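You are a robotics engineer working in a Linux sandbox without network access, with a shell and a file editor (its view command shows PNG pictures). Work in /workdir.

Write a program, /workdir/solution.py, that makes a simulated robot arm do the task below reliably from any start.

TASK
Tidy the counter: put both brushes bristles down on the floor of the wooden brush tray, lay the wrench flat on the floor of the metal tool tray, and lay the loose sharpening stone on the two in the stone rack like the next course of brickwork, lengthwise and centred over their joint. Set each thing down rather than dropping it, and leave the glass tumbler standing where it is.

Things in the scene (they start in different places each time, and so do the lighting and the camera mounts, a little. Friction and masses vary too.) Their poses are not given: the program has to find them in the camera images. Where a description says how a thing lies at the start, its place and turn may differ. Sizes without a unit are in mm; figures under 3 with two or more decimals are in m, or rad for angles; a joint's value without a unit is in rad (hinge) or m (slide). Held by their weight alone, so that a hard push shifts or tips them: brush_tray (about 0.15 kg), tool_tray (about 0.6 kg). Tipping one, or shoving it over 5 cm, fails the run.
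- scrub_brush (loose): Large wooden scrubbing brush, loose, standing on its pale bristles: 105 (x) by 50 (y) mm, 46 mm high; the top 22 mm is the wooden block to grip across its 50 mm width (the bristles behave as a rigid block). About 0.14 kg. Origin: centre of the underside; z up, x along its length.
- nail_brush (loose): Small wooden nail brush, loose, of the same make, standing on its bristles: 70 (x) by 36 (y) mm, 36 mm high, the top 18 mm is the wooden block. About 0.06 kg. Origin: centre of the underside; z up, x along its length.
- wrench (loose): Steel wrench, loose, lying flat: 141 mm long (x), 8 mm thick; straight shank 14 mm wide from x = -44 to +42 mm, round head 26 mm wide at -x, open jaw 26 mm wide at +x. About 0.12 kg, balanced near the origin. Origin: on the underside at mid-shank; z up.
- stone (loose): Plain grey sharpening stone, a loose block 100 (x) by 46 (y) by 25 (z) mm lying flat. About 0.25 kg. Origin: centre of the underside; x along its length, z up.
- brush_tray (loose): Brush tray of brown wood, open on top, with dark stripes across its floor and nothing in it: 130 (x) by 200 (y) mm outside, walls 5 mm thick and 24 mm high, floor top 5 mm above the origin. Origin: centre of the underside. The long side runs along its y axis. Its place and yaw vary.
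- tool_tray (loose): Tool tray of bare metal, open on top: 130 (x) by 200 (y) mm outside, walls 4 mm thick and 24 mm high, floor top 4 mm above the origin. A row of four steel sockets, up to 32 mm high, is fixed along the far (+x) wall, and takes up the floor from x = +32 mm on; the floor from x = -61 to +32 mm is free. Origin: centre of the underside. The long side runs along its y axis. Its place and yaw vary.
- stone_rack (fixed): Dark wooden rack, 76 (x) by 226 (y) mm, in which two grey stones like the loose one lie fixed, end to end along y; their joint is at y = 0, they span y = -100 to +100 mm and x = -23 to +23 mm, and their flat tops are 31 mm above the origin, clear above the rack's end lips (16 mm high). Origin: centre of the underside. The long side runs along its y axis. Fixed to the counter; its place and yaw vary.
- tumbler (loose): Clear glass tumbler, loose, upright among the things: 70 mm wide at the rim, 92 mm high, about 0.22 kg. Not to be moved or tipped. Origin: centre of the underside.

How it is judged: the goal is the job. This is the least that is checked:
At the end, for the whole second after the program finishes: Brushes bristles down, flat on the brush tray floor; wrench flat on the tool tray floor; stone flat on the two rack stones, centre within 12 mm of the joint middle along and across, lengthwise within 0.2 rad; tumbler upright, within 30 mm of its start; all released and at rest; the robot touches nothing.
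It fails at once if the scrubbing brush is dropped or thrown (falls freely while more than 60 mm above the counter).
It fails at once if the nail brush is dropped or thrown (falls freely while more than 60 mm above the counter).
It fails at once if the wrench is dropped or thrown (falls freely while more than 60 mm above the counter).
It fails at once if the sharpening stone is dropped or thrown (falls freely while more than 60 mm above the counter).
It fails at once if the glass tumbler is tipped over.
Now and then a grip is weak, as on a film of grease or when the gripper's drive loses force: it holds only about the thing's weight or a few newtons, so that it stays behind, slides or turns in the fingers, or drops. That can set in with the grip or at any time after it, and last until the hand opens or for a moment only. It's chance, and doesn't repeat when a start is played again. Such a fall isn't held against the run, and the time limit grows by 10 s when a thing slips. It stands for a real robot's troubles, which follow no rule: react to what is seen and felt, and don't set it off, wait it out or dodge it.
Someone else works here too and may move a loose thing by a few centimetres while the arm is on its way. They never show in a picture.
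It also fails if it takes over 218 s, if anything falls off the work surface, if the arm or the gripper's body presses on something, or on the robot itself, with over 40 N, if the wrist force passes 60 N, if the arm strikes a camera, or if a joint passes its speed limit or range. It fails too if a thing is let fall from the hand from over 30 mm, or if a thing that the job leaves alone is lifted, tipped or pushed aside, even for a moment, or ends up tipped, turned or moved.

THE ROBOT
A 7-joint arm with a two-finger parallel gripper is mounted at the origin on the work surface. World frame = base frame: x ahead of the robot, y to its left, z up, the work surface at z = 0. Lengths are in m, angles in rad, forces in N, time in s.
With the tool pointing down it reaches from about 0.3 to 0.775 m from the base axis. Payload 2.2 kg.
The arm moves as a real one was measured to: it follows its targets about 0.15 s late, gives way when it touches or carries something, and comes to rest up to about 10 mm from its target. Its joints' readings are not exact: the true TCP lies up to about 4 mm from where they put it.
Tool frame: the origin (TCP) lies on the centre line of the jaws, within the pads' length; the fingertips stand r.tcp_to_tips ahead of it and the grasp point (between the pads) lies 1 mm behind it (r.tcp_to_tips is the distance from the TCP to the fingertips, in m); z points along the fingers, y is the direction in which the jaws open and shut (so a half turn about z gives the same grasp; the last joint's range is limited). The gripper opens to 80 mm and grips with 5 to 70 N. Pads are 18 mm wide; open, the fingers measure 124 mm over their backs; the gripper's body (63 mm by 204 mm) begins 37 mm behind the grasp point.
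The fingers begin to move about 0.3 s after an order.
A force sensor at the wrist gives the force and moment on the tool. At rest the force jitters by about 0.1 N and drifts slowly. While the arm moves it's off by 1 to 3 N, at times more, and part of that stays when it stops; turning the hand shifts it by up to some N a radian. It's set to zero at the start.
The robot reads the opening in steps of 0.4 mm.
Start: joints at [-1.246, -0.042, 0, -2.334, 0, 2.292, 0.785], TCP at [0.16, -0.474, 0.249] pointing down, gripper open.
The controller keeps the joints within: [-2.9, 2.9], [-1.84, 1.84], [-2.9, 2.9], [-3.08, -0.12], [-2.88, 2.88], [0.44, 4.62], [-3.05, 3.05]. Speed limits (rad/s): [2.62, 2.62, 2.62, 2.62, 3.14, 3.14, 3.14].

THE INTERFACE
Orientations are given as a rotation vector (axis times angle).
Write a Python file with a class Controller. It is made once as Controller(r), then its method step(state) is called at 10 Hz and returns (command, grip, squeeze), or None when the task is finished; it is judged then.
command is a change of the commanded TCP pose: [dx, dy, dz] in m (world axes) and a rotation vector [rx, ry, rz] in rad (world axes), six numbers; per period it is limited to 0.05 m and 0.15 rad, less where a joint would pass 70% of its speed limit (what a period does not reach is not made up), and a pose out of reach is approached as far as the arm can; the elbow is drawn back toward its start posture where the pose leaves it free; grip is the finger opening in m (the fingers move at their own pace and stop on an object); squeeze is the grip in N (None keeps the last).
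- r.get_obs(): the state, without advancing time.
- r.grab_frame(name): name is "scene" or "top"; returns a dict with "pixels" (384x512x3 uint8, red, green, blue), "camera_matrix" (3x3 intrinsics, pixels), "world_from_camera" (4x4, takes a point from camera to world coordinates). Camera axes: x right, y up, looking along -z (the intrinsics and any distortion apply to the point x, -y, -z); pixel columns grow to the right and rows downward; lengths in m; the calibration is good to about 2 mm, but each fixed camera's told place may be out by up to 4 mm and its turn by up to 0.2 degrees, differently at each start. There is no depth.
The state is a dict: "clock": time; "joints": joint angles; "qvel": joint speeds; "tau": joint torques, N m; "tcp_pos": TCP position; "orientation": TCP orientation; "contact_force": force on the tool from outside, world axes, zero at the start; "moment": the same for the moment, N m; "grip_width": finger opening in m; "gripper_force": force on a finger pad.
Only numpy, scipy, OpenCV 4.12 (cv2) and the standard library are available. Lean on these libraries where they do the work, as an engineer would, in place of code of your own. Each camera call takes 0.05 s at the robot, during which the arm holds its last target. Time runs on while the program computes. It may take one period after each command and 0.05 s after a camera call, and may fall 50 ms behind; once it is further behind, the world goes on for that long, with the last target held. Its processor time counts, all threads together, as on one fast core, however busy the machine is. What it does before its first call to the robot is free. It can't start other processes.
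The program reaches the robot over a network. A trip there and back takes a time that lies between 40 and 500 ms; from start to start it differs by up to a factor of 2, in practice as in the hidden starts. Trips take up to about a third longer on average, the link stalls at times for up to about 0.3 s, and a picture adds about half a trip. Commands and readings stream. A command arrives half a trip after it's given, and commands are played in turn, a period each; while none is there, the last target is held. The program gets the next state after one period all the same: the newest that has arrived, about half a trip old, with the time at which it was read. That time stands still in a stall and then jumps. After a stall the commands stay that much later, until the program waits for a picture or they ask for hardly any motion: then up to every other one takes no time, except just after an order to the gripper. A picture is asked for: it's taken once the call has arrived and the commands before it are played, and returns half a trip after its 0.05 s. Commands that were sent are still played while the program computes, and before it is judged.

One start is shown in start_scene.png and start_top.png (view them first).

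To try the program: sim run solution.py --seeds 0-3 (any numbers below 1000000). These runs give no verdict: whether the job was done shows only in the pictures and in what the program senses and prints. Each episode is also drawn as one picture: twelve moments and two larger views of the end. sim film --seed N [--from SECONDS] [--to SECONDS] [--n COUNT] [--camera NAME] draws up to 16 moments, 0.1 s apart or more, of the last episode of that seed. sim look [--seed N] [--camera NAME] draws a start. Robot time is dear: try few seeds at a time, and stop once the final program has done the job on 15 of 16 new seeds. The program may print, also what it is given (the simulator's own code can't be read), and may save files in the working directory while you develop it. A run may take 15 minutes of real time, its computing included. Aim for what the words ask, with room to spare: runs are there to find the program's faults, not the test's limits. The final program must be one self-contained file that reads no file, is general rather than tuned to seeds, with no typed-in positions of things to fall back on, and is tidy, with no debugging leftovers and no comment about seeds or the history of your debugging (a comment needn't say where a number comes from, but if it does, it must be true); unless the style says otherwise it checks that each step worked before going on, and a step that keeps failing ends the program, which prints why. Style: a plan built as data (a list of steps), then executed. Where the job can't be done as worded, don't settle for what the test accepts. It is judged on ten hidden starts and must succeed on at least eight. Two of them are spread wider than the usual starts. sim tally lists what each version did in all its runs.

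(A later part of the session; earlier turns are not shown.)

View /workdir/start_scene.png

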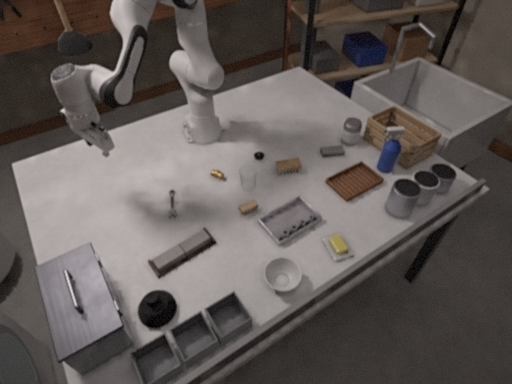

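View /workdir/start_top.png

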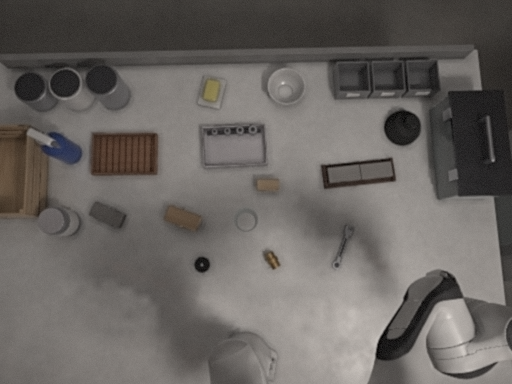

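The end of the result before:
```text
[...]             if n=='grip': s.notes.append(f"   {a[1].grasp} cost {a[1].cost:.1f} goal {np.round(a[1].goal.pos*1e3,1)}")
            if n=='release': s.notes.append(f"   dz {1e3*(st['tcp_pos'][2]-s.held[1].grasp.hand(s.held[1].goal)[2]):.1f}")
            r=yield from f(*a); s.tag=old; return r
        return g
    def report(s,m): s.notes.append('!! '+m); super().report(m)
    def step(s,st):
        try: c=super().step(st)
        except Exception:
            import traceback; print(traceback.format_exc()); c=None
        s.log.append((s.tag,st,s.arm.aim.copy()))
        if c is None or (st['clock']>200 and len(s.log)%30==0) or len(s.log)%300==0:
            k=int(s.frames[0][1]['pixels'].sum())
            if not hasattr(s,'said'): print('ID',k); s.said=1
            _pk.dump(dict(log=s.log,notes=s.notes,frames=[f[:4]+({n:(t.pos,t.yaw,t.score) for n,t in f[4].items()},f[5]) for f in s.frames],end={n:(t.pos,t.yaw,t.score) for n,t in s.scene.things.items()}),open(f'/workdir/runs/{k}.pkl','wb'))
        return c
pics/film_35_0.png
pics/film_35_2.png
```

```bash
cd /workdir && python3 - <<'P'
import pickle,cv2,numpy as np
rows=[]
for s in (0,2):
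    d=pickle.load(open(f'runs/s{s}.pkl','rb')); row=[]
    for cam in('top','scene'):
        F=[f for f in d['frames'] if f[0]==cam and f[3] in('discover','survey')]
        A,B=(cv2.GaussianBlur(cv2.cvtColor(f[1]['pixels'],7).astype(np.float32),(0,0),.8) for f in(F[0],F[-1]))
        B*=np.median(A)/np.median(B)
        row.append(cv2.resize(np.clip(128+4*(B-A),0,255).astype(np.uint8),None,fx=1.9,fy=1.9))
    rows.append(np.hstack(row))
cv2.imwrite('e.png',np.vstack(rows))
P
tail -n +90 runs/s0.txt | cut -c1-160; echo; tail -n +90 runs/s2.txt | cut -c1-160
```

View /workdir/e.png

```text
102.4 refit nail_brush True score 1.00 d [ 0.1 -0.3  0. ] dyaw 0.00
102.4 refit scrub_brush True score 1.00 d [-0.4 -2.1  0. ] dyaw -0.02
102.4 refit stone True score 0.96 d [0. 0. 0.] dyaw 0.00
   shift [ 0.3 -0.   0. ] stone-in-rack [-219.    96.8    0. ] 1.02
103.1 >> travel tcp [ 161.4 -471.6  247. ] err [ -2.3  -1.1   1.3 -24.3   9.6  20. ] F [0.  0.2 0.1] w 71.8 gf 0
106.6 >> confirm_scene tcp [462.8 167.7 141.7] err [-69.1  38.2  -1.7   8.  -32.5  44.4] F [-1.4  2.6  0. ] w 76.0 gf 0
107.5 confirm_scene stone seen share 1.00 ncc 0.99->0.99 d [0. 0. 0.] dyaw 0.00
107.5 >> lower tcp [394.5 202.5 136.4] err [ -0.9   3.3   3.6  14.  -15.1 -12.1] F [-1.7 -0.4 -0. ] w 76.0 gf 0
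108.8 >> reach tcp [390.9 204.6  90.3] err [  2.8   1.3 -35.3 -10.    0.1   4.1] F [-2.1  0.4  0. ] w 76.0 gf 0
112.3 >> grip tcp [393.6 207.4  17.1] err [ 0.1 -1.5 -1.1  1.8 -0.2 13.7] F [-1.6 -0.1  0.4] w 76.0 gf 0
   Grasp(offset=0, height=np.float64(0.016), tilt=0, width=0.046, opening=0.076, half_turns=0) cost 0.5 goal [617.6 121.2  31. ]
113.8 >> carry tcp [393.8 207.   16.8] err [-0.2 -1.1 -0.8  0.6 -0.7  9.8] F [-3.3 -0.9  3.8] w 45.7 gf 50
116.2 >> confirm_goal tcp [523.4 171.9  82.2] err [ 102.4  -35.2   -5.2   10.1   31.4 -475.1] F [-1.6 -0.3 -1.1] w 45.7 gf 50
116.2 >> set_down tcp [523.4 171.9  82.2] err [ 102.4  -35.2   -5.2   10.1   31.4 -475.1] F [-1.6 -0.3 -1.1] w 45.7 gf 50
121.2 >> release tcp [625.7 137.2  49.1] err [  0.1  -0.5  -2.    1.5 -10.    0. ] F [-1.5 -0.6  4.9] w 45.7 gf 50
   dz 2.1
123.3 >> confirm_placed tcp [631.3 138.1  84.4] err [-5.5 -1.4 55.6 -3.5 10.5 -0. ] F [ 1.4  0.7 -0.9] w 67.7 gf 0
!! stone: it does not lie as it should
124.1 >> let_go tcp [623.4 135.8 135.2] err [ 2.4  0.9  4.8 -3.4 -2.2 -0.1] F [ 0.5  0.2 -0.1] w 67.7 gf 0
124.2 >> survey tcp [623.4 135.9 135.2] err [ 2.4  0.8  4.8 -3.4 -2.1 -0.2] F [0.7 0.2 0.3] w 67.7 gf 0
124.2 >> travel tcp [623.4 135.9 135.2] err [ 2.4  0.8  4.8 -3.4 -2.1 -0.2] F [0.7 0.2 0.3] w 67.7 gf 0
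129.0 refit brush_tray True score 0.96 d [0. 0. 0.] dyaw 0.00
129.0 refit tool_tray True score 0.61 d [0. 0. 0.] dyaw 0.00
129.0 refit tumbler True score 0.80 d [-0.2  0.4  0. ] dyaw 0.00
129.0 refit wrench True score 0.73 d [0. 0. 0.] dyaw 0.00
129.0 refit nail_brush True score 1.00 d [-0.2  0.2  0. ] dyaw -0.01
129.0 refit scrub_brush True score 0.99 d [ 0.5 -0.2  0. ] dyaw -0.01
129.0 refit stone True score 0.81 d [-1.4 -0.3  0. ] dyaw 0.03
   shift [1.1 0.1 0. ] stone-in-rack [ 7.5 15.3 31. ] 0.02
129.7 >> travel tcp [ 163.3 -476.9  244.6] err [-4.2  4.2  3.7  4.  17.2 19.1] F [ 0.2 -0.   0.2] w 67.7 gf 0
132.5 >> confirm_scene tcp [614.9  56.5 152.5] err [ 10.5  80.5 -12.5 -17.1  -8.2 -44. ] F [0.8 0.1 0.5] w 76.0 gf 0
133.4 confirm_scene stone seen share 0.92 ncc 0.99->0.99 d [0. 0. 0.] dyaw 0.00
133.4 >> lower tcp [619.1 134.  141.8] err [ 6.3  3.  -1.8 -5.5 -4.1 -6.9] F [ 0.9 -0.   0.3] w 76.0 gf 0
134.3 >> reach tcp [625.3 136.4 123.6] err [  0.1   0.6 -37.6  -1.   -2.7  -8.1] F [ 0.8 -0.3 -0.4] w 76.0 gf 0
137.6 >> grip tcp [626.7 137.1  47.4] err [-1.3 -0.1 -0.4  3.2  1.3 12.9] F [ 0.9 -0.3  0.3] w 76.0 gf 0
   Grasp(offset=0, height=np.float64(0.016), tilt=0, width=0.046, opening=0.076, half_turns=0) cost 0.5 goal [618.8 121.3  31. ]
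139.1 >> carry tcp [626.4 137.1  46.7] err [-1.  -0.1  0.3  1.6 -0.4  8.3] F [0.2 0.1 1.8] w 45.7 gf 50
140.0 >> confirm_goal tcp [628.1 137.4  52.2] err [ -9.3 -16.1  24.8   0.5   4.5 -16.9] F [-0.3  0.1 -2.2] w 45.7 gf 50
140.0 >> set_down tcp [628.1 137.4  52.2] err [ -9.3 -16.1  24.8   0.5   4.5 -16.9] F [-0.3  0.1 -2.2] w 45.7 gf 50
144.7 >> release tcp [617.1 121.1  46.6] err [ 1.6  0.2 -2.   2.4  1.3  0.5] F [-1.4 -0.9  5.1] w 45.7 gf 50
   dz -0.4
146.7 >> confirm_placed tcp [624.1 122.3  77.5] err [-5.3 -1.1 62.5 -0.4 13.5  1. ] F [-0.9  0.9 -0.1] w 67.7 gf 0
!! stone set down
147.5 >> survey tcp [616.7 120.8 136.5] err [ 2.1  0.5  3.5  2.3 -2.2  1.6] F [ 0.6  0.2 -0.1] w 67.7 gf 0
147.5 >> travel tcp [616.7 120.8 136.5] err [ 2.1  0.5  3.5  2.3 -2.2  1.6] F [ 0.6  0.2 -0.1] w 67.7 gf 0
152.4 refit brush_tray True score 0.95 d [-0.2  0.   0. ] dyaw 0.00
152.4 refit tool_tray True score 0.62 d [0. 0. 0.] dyaw 0.00
152.4 refit tumbler True score 0.79 d [0.2 0.8 0. ] dyaw 0.00
152.4 refit wrench True score 0.73 d [-0.2  0.3  0. ] dyaw 0.01
152.4 refit nail_brush True score 1.00 d [0. 0. 0.] dyaw 0.01
152.4 refit scrub_brush True score 0.99 d [-0.2 -0.2  0. ] dyaw 0.01
152.4 refit stone True score 0.82 d [-2.4 -1.5  0. ] dyaw 0.04
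   shift [2.  0.1 0. ] stone-in-rack [-4.1 -1.5 31. ] 0.03
!! done: everything is in its place

   shift [ 0.3 -3.   0. ] stone-in-rack [-141.7 -106.8    0. ] -0.08
122.2 >> travel tcp [ 161.6 -471.5  246.9] err [ -2.4  -1.2   1.4 -22.1   4.   19.8] F [ 0.   0.3 -0.3] w 71.8 gf 0
124.0 >> confirm_scene tcp [ 475.6 -430.   179.5] err [164.3  82.4 -39.5  -0.6  29.1 -86.7] F [ 0.1  0.8 -1.1] w 80.1 gf 0
125.1 confirm_scene scrub_brush hidden share 0.46 ncc 0.99->0.99 d [0. 0. 0.] dyaw 0.00
125.1 >> lower tcp [ 636.9 -345.8  141.1] err [ 2.9 -1.8 -1.1 -3.7 19.3 -8.6] F [-0.  -0.  -0.2] w 80.1 gf 0
125.8 >> reach tcp [ 637.1 -345.7  141.1] err [  2.7  -2.  -40.1  -3.7  19.3  -8.9] F [-0.2 -0.3 -0.5] w 80.1 gf 0
129.7 >> grip tcp [ 640.  -347.9   62.2] err [-0.1  0.3 -1.2  2.9 -4.   1.1] F [-0.2 -0.2 -0.2] w 80.1 gf 0
   Grasp(offset=0, height=np.float64(0.036), tilt=0, width=0.05, opening=0.08, half_turns=0) cost 0.3 goal [ 634.9 -330.     5. ]
131.4 >> carry tcp [ 640.2 -347.9   61.5] err [-0.4  0.3 -0.5  1.9 -2.   4.3] F [ 0.1 -0.  -0. ] w 49.5 gf 50
132.2 >> confirm_goal tcp [ 640.1 -347.9   61.4] err [ -5.2  17.9  24.6   1.9  -2.3 -39.4] F [ 0.3 -0.5  0.9] w 49.5 gf 50
133.3 confirm_goal brush_tray seen share 0.72 ncc 0.96->0.96 d [0. 0. 0.] dyaw 0.00
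133.3 >> set_down tcp [ 634.5 -330.9   79.4] err [  0.4   0.9   6.6  -0.2 -16.1 -10. ] F [ 0.3 -0.5 -2.1] w 49.5 gf 50
!! scrub_brush: the hand ran into something
135.7 >> let_go tcp [ 634.5 -330.4   60.4] err [  0.4   0.4 -10.4   3.7  -0.2  -2.1] F [-1.3 -0.8  6.3] w 49.5 gf 50
139.1 >> release tcp [ 635.3 -330.6   60.9] err [-0.4  0.6 -1.9  3.5  2.3  0.2] F [ 0.5 -1.4  3.2] w 49.5 gf 50
   dz 19.9
140.3 >> survey tcp [ 634.5 -330.2   59.4] err [ 0.4  0.2 -0.5  2.8  0.6  0.1] F [-0.1  0.3 -0.1] w 67.7 gf 0
140.3 >> travel tcp [ 634.5 -330.2   59.4] err [ 0.4  0.2 -0.5  2.8  0.6  0.1] F [-0.1  0.3 -0.1] w 67.7 gf 0
145.8 refit brush_tray True score 0.98 d [-0.2 -0.2  0. ] dyaw 0.00
145.8 refit tool_tray True score 0.59 d [0.  0.3 0. ] dyaw 0.01
145.8 refit tumbler True score 0.94 d [0.6 0.8 0. ] dyaw 0.00
145.8 refit wrench True score 0.66 d [ 0.3 -0.2  0. ] dyaw 0.00
145.8 refit nail_brush True score 1.05 d [ 2.7 -0.3  0. ] dyaw 0.00
145.8 recover scrub_brush True score 0.98 d [ 5.  -7.5  0. ] dyaw 3.12
145.8 refit stone True score 1.01 d [ 0.  -0.2  0. ] dyaw 0.00
   shift [0. 0. 0.] stone-in-rack [-141.7 -106.9    0. ] -0.08
147.2 >> travel tcp [ 161.1 -471.7  246.9] err [ -1.9  -1.    1.4 -19.7  -3.4  17.8] F [ 0.3  0.3 -0.2] w 71.4 gf 0
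149.0 >> confirm_scene tcp [ 437.7 -268.8  178.9] err [  83.4  155.6  -38.9  -18.5   -5.3 -145.2] F [ 1.7  0.5 -1.7] w 76.0 gf 0
150.2 confirm_scene stone seen share 0.91 ncc 0.98->0.98 d [0. 0. 0.] dyaw 0.00
150.2 >> lower tcp [ 513.9 -112.6  142.4] err [  7.2  -0.6  -2.4  -7.3 -18.4  -3.9] F [ 0.3 -0.3 -0.3] w 76.0 gf 0
151.6 >> reach tcp [ 523.3 -113.4  105.2] err [ -2.2   0.2 -50.2  -6.9   1.2  -1.1] F [-0.4  0.6  0.4] w 76.0 gf 0
155.2 >> grip tcp [ 521.8 -113.3   17.3] err [-0.7  0.1 -1.3  4.2 -2.2 12. ] F [-0.3 -0.2 -0.4] w 76.0 gf 0
   Grasp(offset=0, height=np.float64(0.016), tilt=0, width=0.046, opening=0.076, half_turns=-1) cost 0.3 goal [653.5   5.1  31. ]
157.0 >> carry tcp [ 521.8 -113.    16.3] err [-0.7 -0.2 -0.3  2.1 -1.1 12.5] F [-1.1  0.2  2.4] w 45.7 gf 50
159.1 >> confirm_goal tcp [551.1 -87.   80.5] err [102.4  92.   -3.5   8.7  17.6  50.5] F [ 0.8  1.3 -2.8] w 45.7 gf 50
159.1 >> set_down tcp [551.1 -87.   80.5] err [102.4  92.   -3.5   8.7  17.6  50.5] F [ 0.8  1.3 -2.8] w 45.7 gf 50
164.3 >> release tcp [654.    5.   48.3] err [ -0.6   0.1  -2.    1.5 -12.1  -0.9] F [-2.1 -0.3  3.5] w 45.7 gf 50
   dz 1.3
166.4 >> confirm_placed tcp [655.6   5.1  55.5] err [-2.2 -0.  84.5  0.7  3.2  1.2] F [ 1.6  0.7 -1.5] w 67.7 gf 0
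!! stone set down
167.5 >> survey tcp [652.    4.7 135.7] err [1.4 0.4 4.3 4.1 3.1 1.8] F [ 0.2 -0.5  0. ] w 67.7 gf 0
167.5 >> travel tcp [652.    4.7 135.7] err [1.4 0.4 4.3 4.1 3.1 1.8] F [ 0.2 -0.5  0. ] w 67.7 gf 0
172.7 refit brush_tray True score 0.99 d [ 0.2 -0.5  0. ] dyaw -0.01
172.7 refit tool_tray True score 0.59 d [ 0.  -0.3  0. ] dyaw -0.01
172.7 refit tumbler True score 0.94 d [-0.8 -0.8  0. ] dyaw 0.00
172.7 refit wrench True score 0.65 d [-0.2  0.   0. ] dyaw -0.01
172.7 refit nail_brush True score 1.05 d [-2.3  0.3  0. ] dyaw 0.00
172.7 refit scrub_brush True score 1.00 d [-1.5  3.   0. ] dyaw 0.08
172.7 refit stone True score 0.90 d [ 4.7 -1.9  0. ] dyaw 0.02
   shift [-3.6 -0.3  0. ] stone-in-rack [ 5.1 -2.5 31. ] 0.02
!! done: everything is in its place
```

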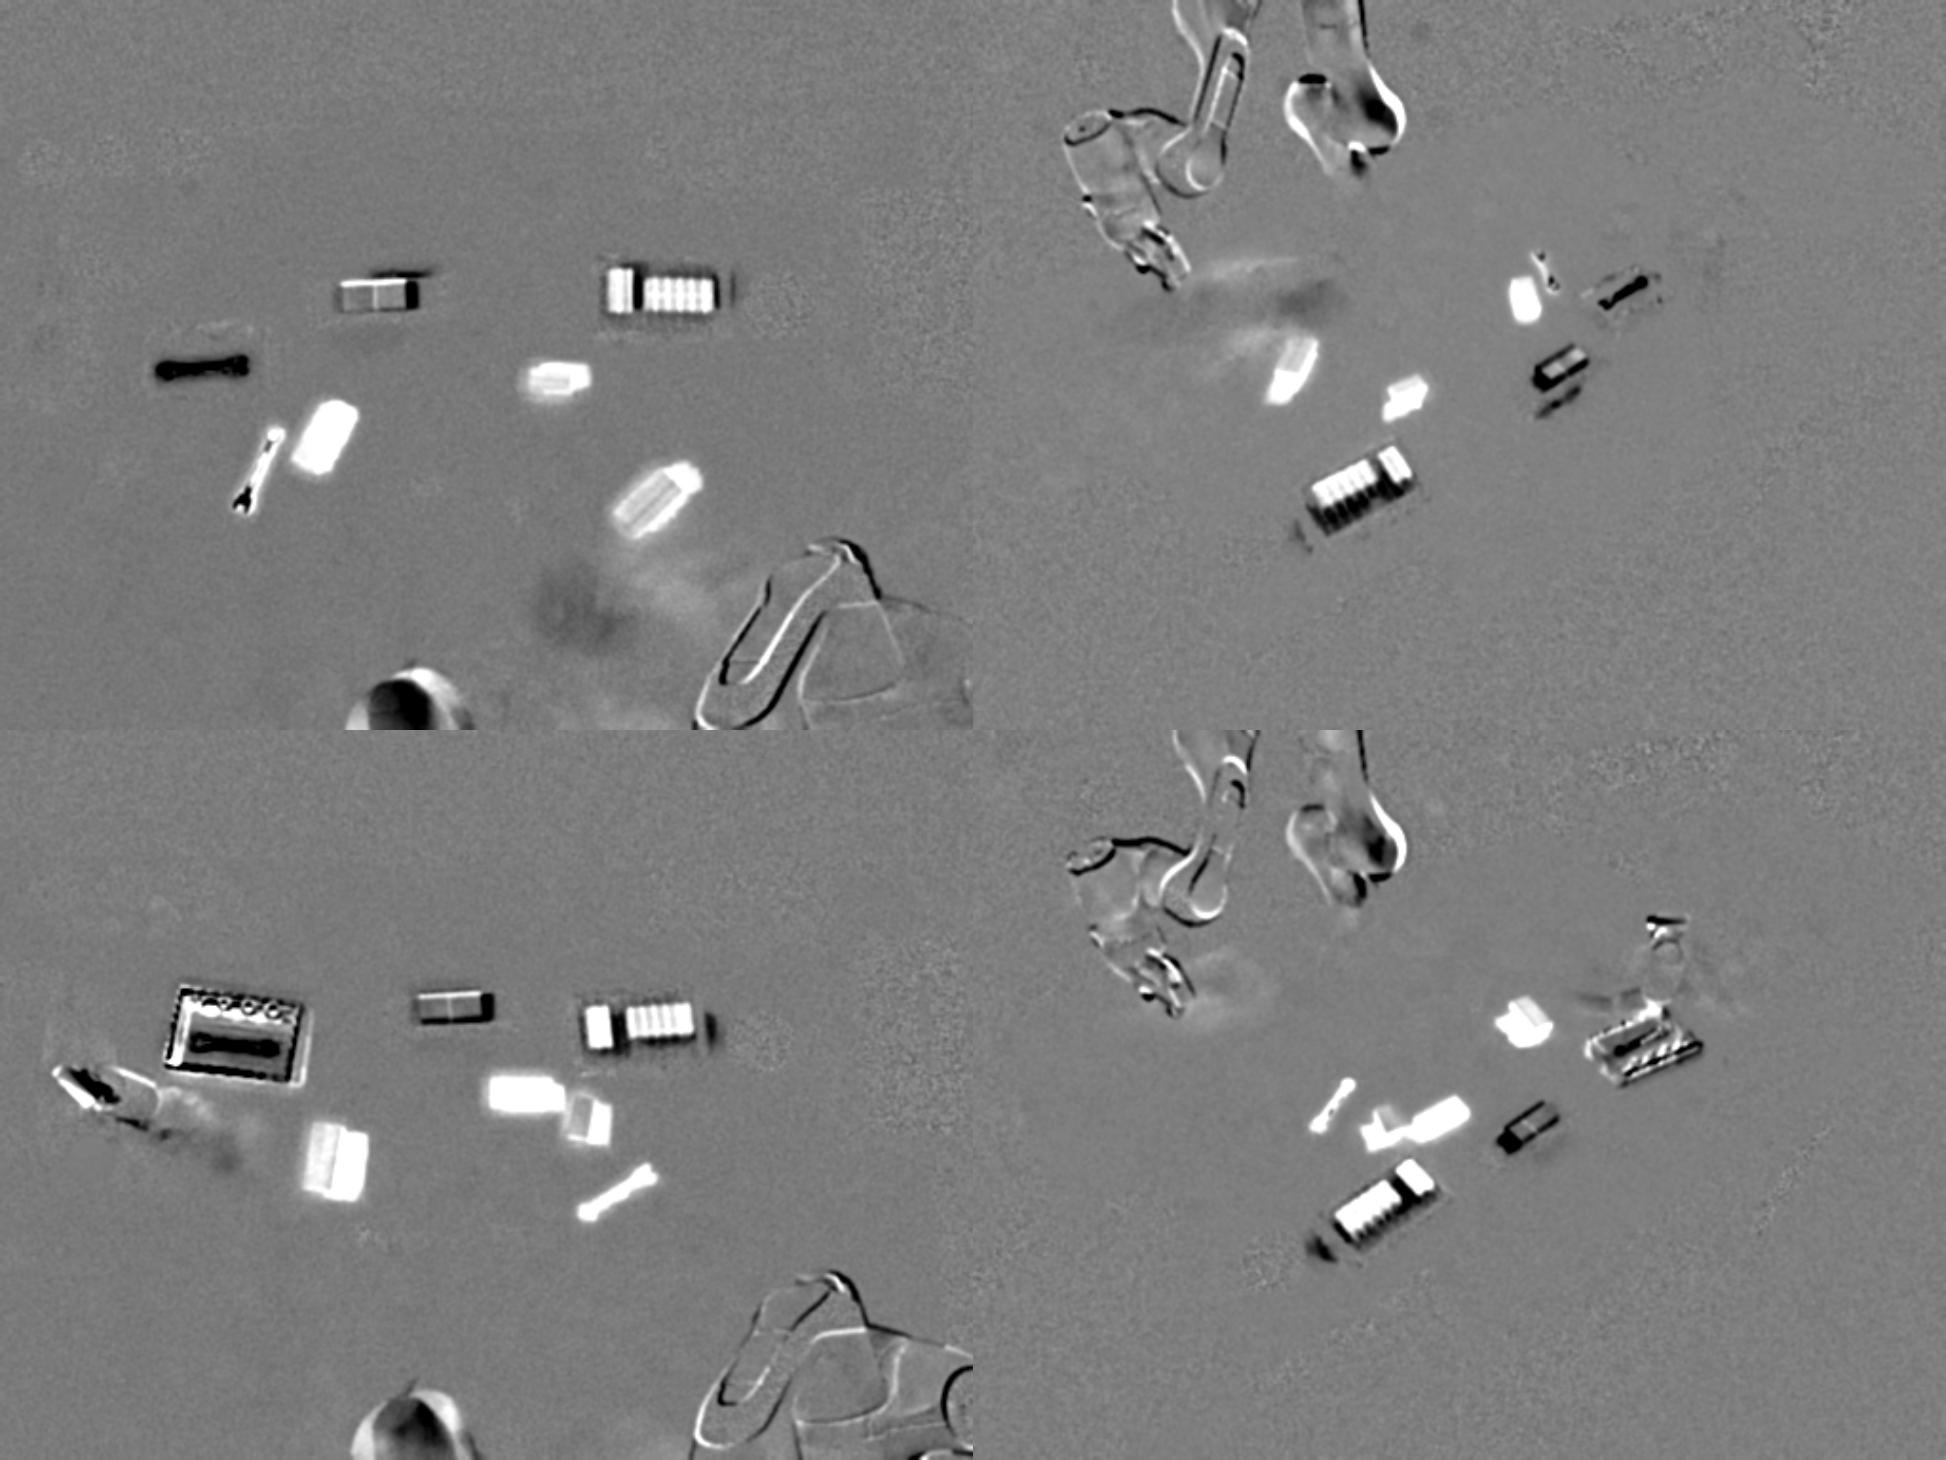

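```bash
cd /workdir && python3 - <<'P'
import pickle,cv2,numpy as np
d=pickle.load(open('runs/s2.pkl','rb'))
F=[f for f in d['frames'] if f[0]=='top' and f[3] in('discover','survey')]
g=lambda f:cv2.GaussianBlur(cv2.cvtColor(f[1]['pixels'],7).astype(np.float32),(0,0),.8)[172:215,22:85]
for a,b in zip(F,F[1:]): print(round(a[2]['clock']),'->',round(b[2]['clock']),'s  bottle region change',round(float(np.abs(g(a)-g(b)).max()),1))
P
md5sum solution.py; grep -nE "open\(|seed|pickle|^import|^from" solution.py; grep -c "was moved" final.log; grep -c "weak" final.log
```

```text
2 -> 2 s  bottle region change 3.7
2 -> 41 s  bottle region change 118.2
41 -> 42 s  bottle region change 19.1
42 -> 119 s  bottle region change 20.5
119 -> 119 s  bottle region change 18.9
119 -> 144 s  bottle region change 19.2
144 -> 145 s  bottle region change 19.9
145 -> 171 s  bottle region change 19.0
171 -> 172 s  bottle region change 19.5
e2def18f4a83cc127240a9cd72fb6e53  solution.py
8:from collections import Counter, deque, namedtuple
9:from contextlib import suppress
10:from dataclasses import dataclass, replace
11:from functools import lru_cache
12:from itertools import product
14:import cv2
15:import numpy as np
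16:from scipy.spatial.transform import Rotation
8
4
```

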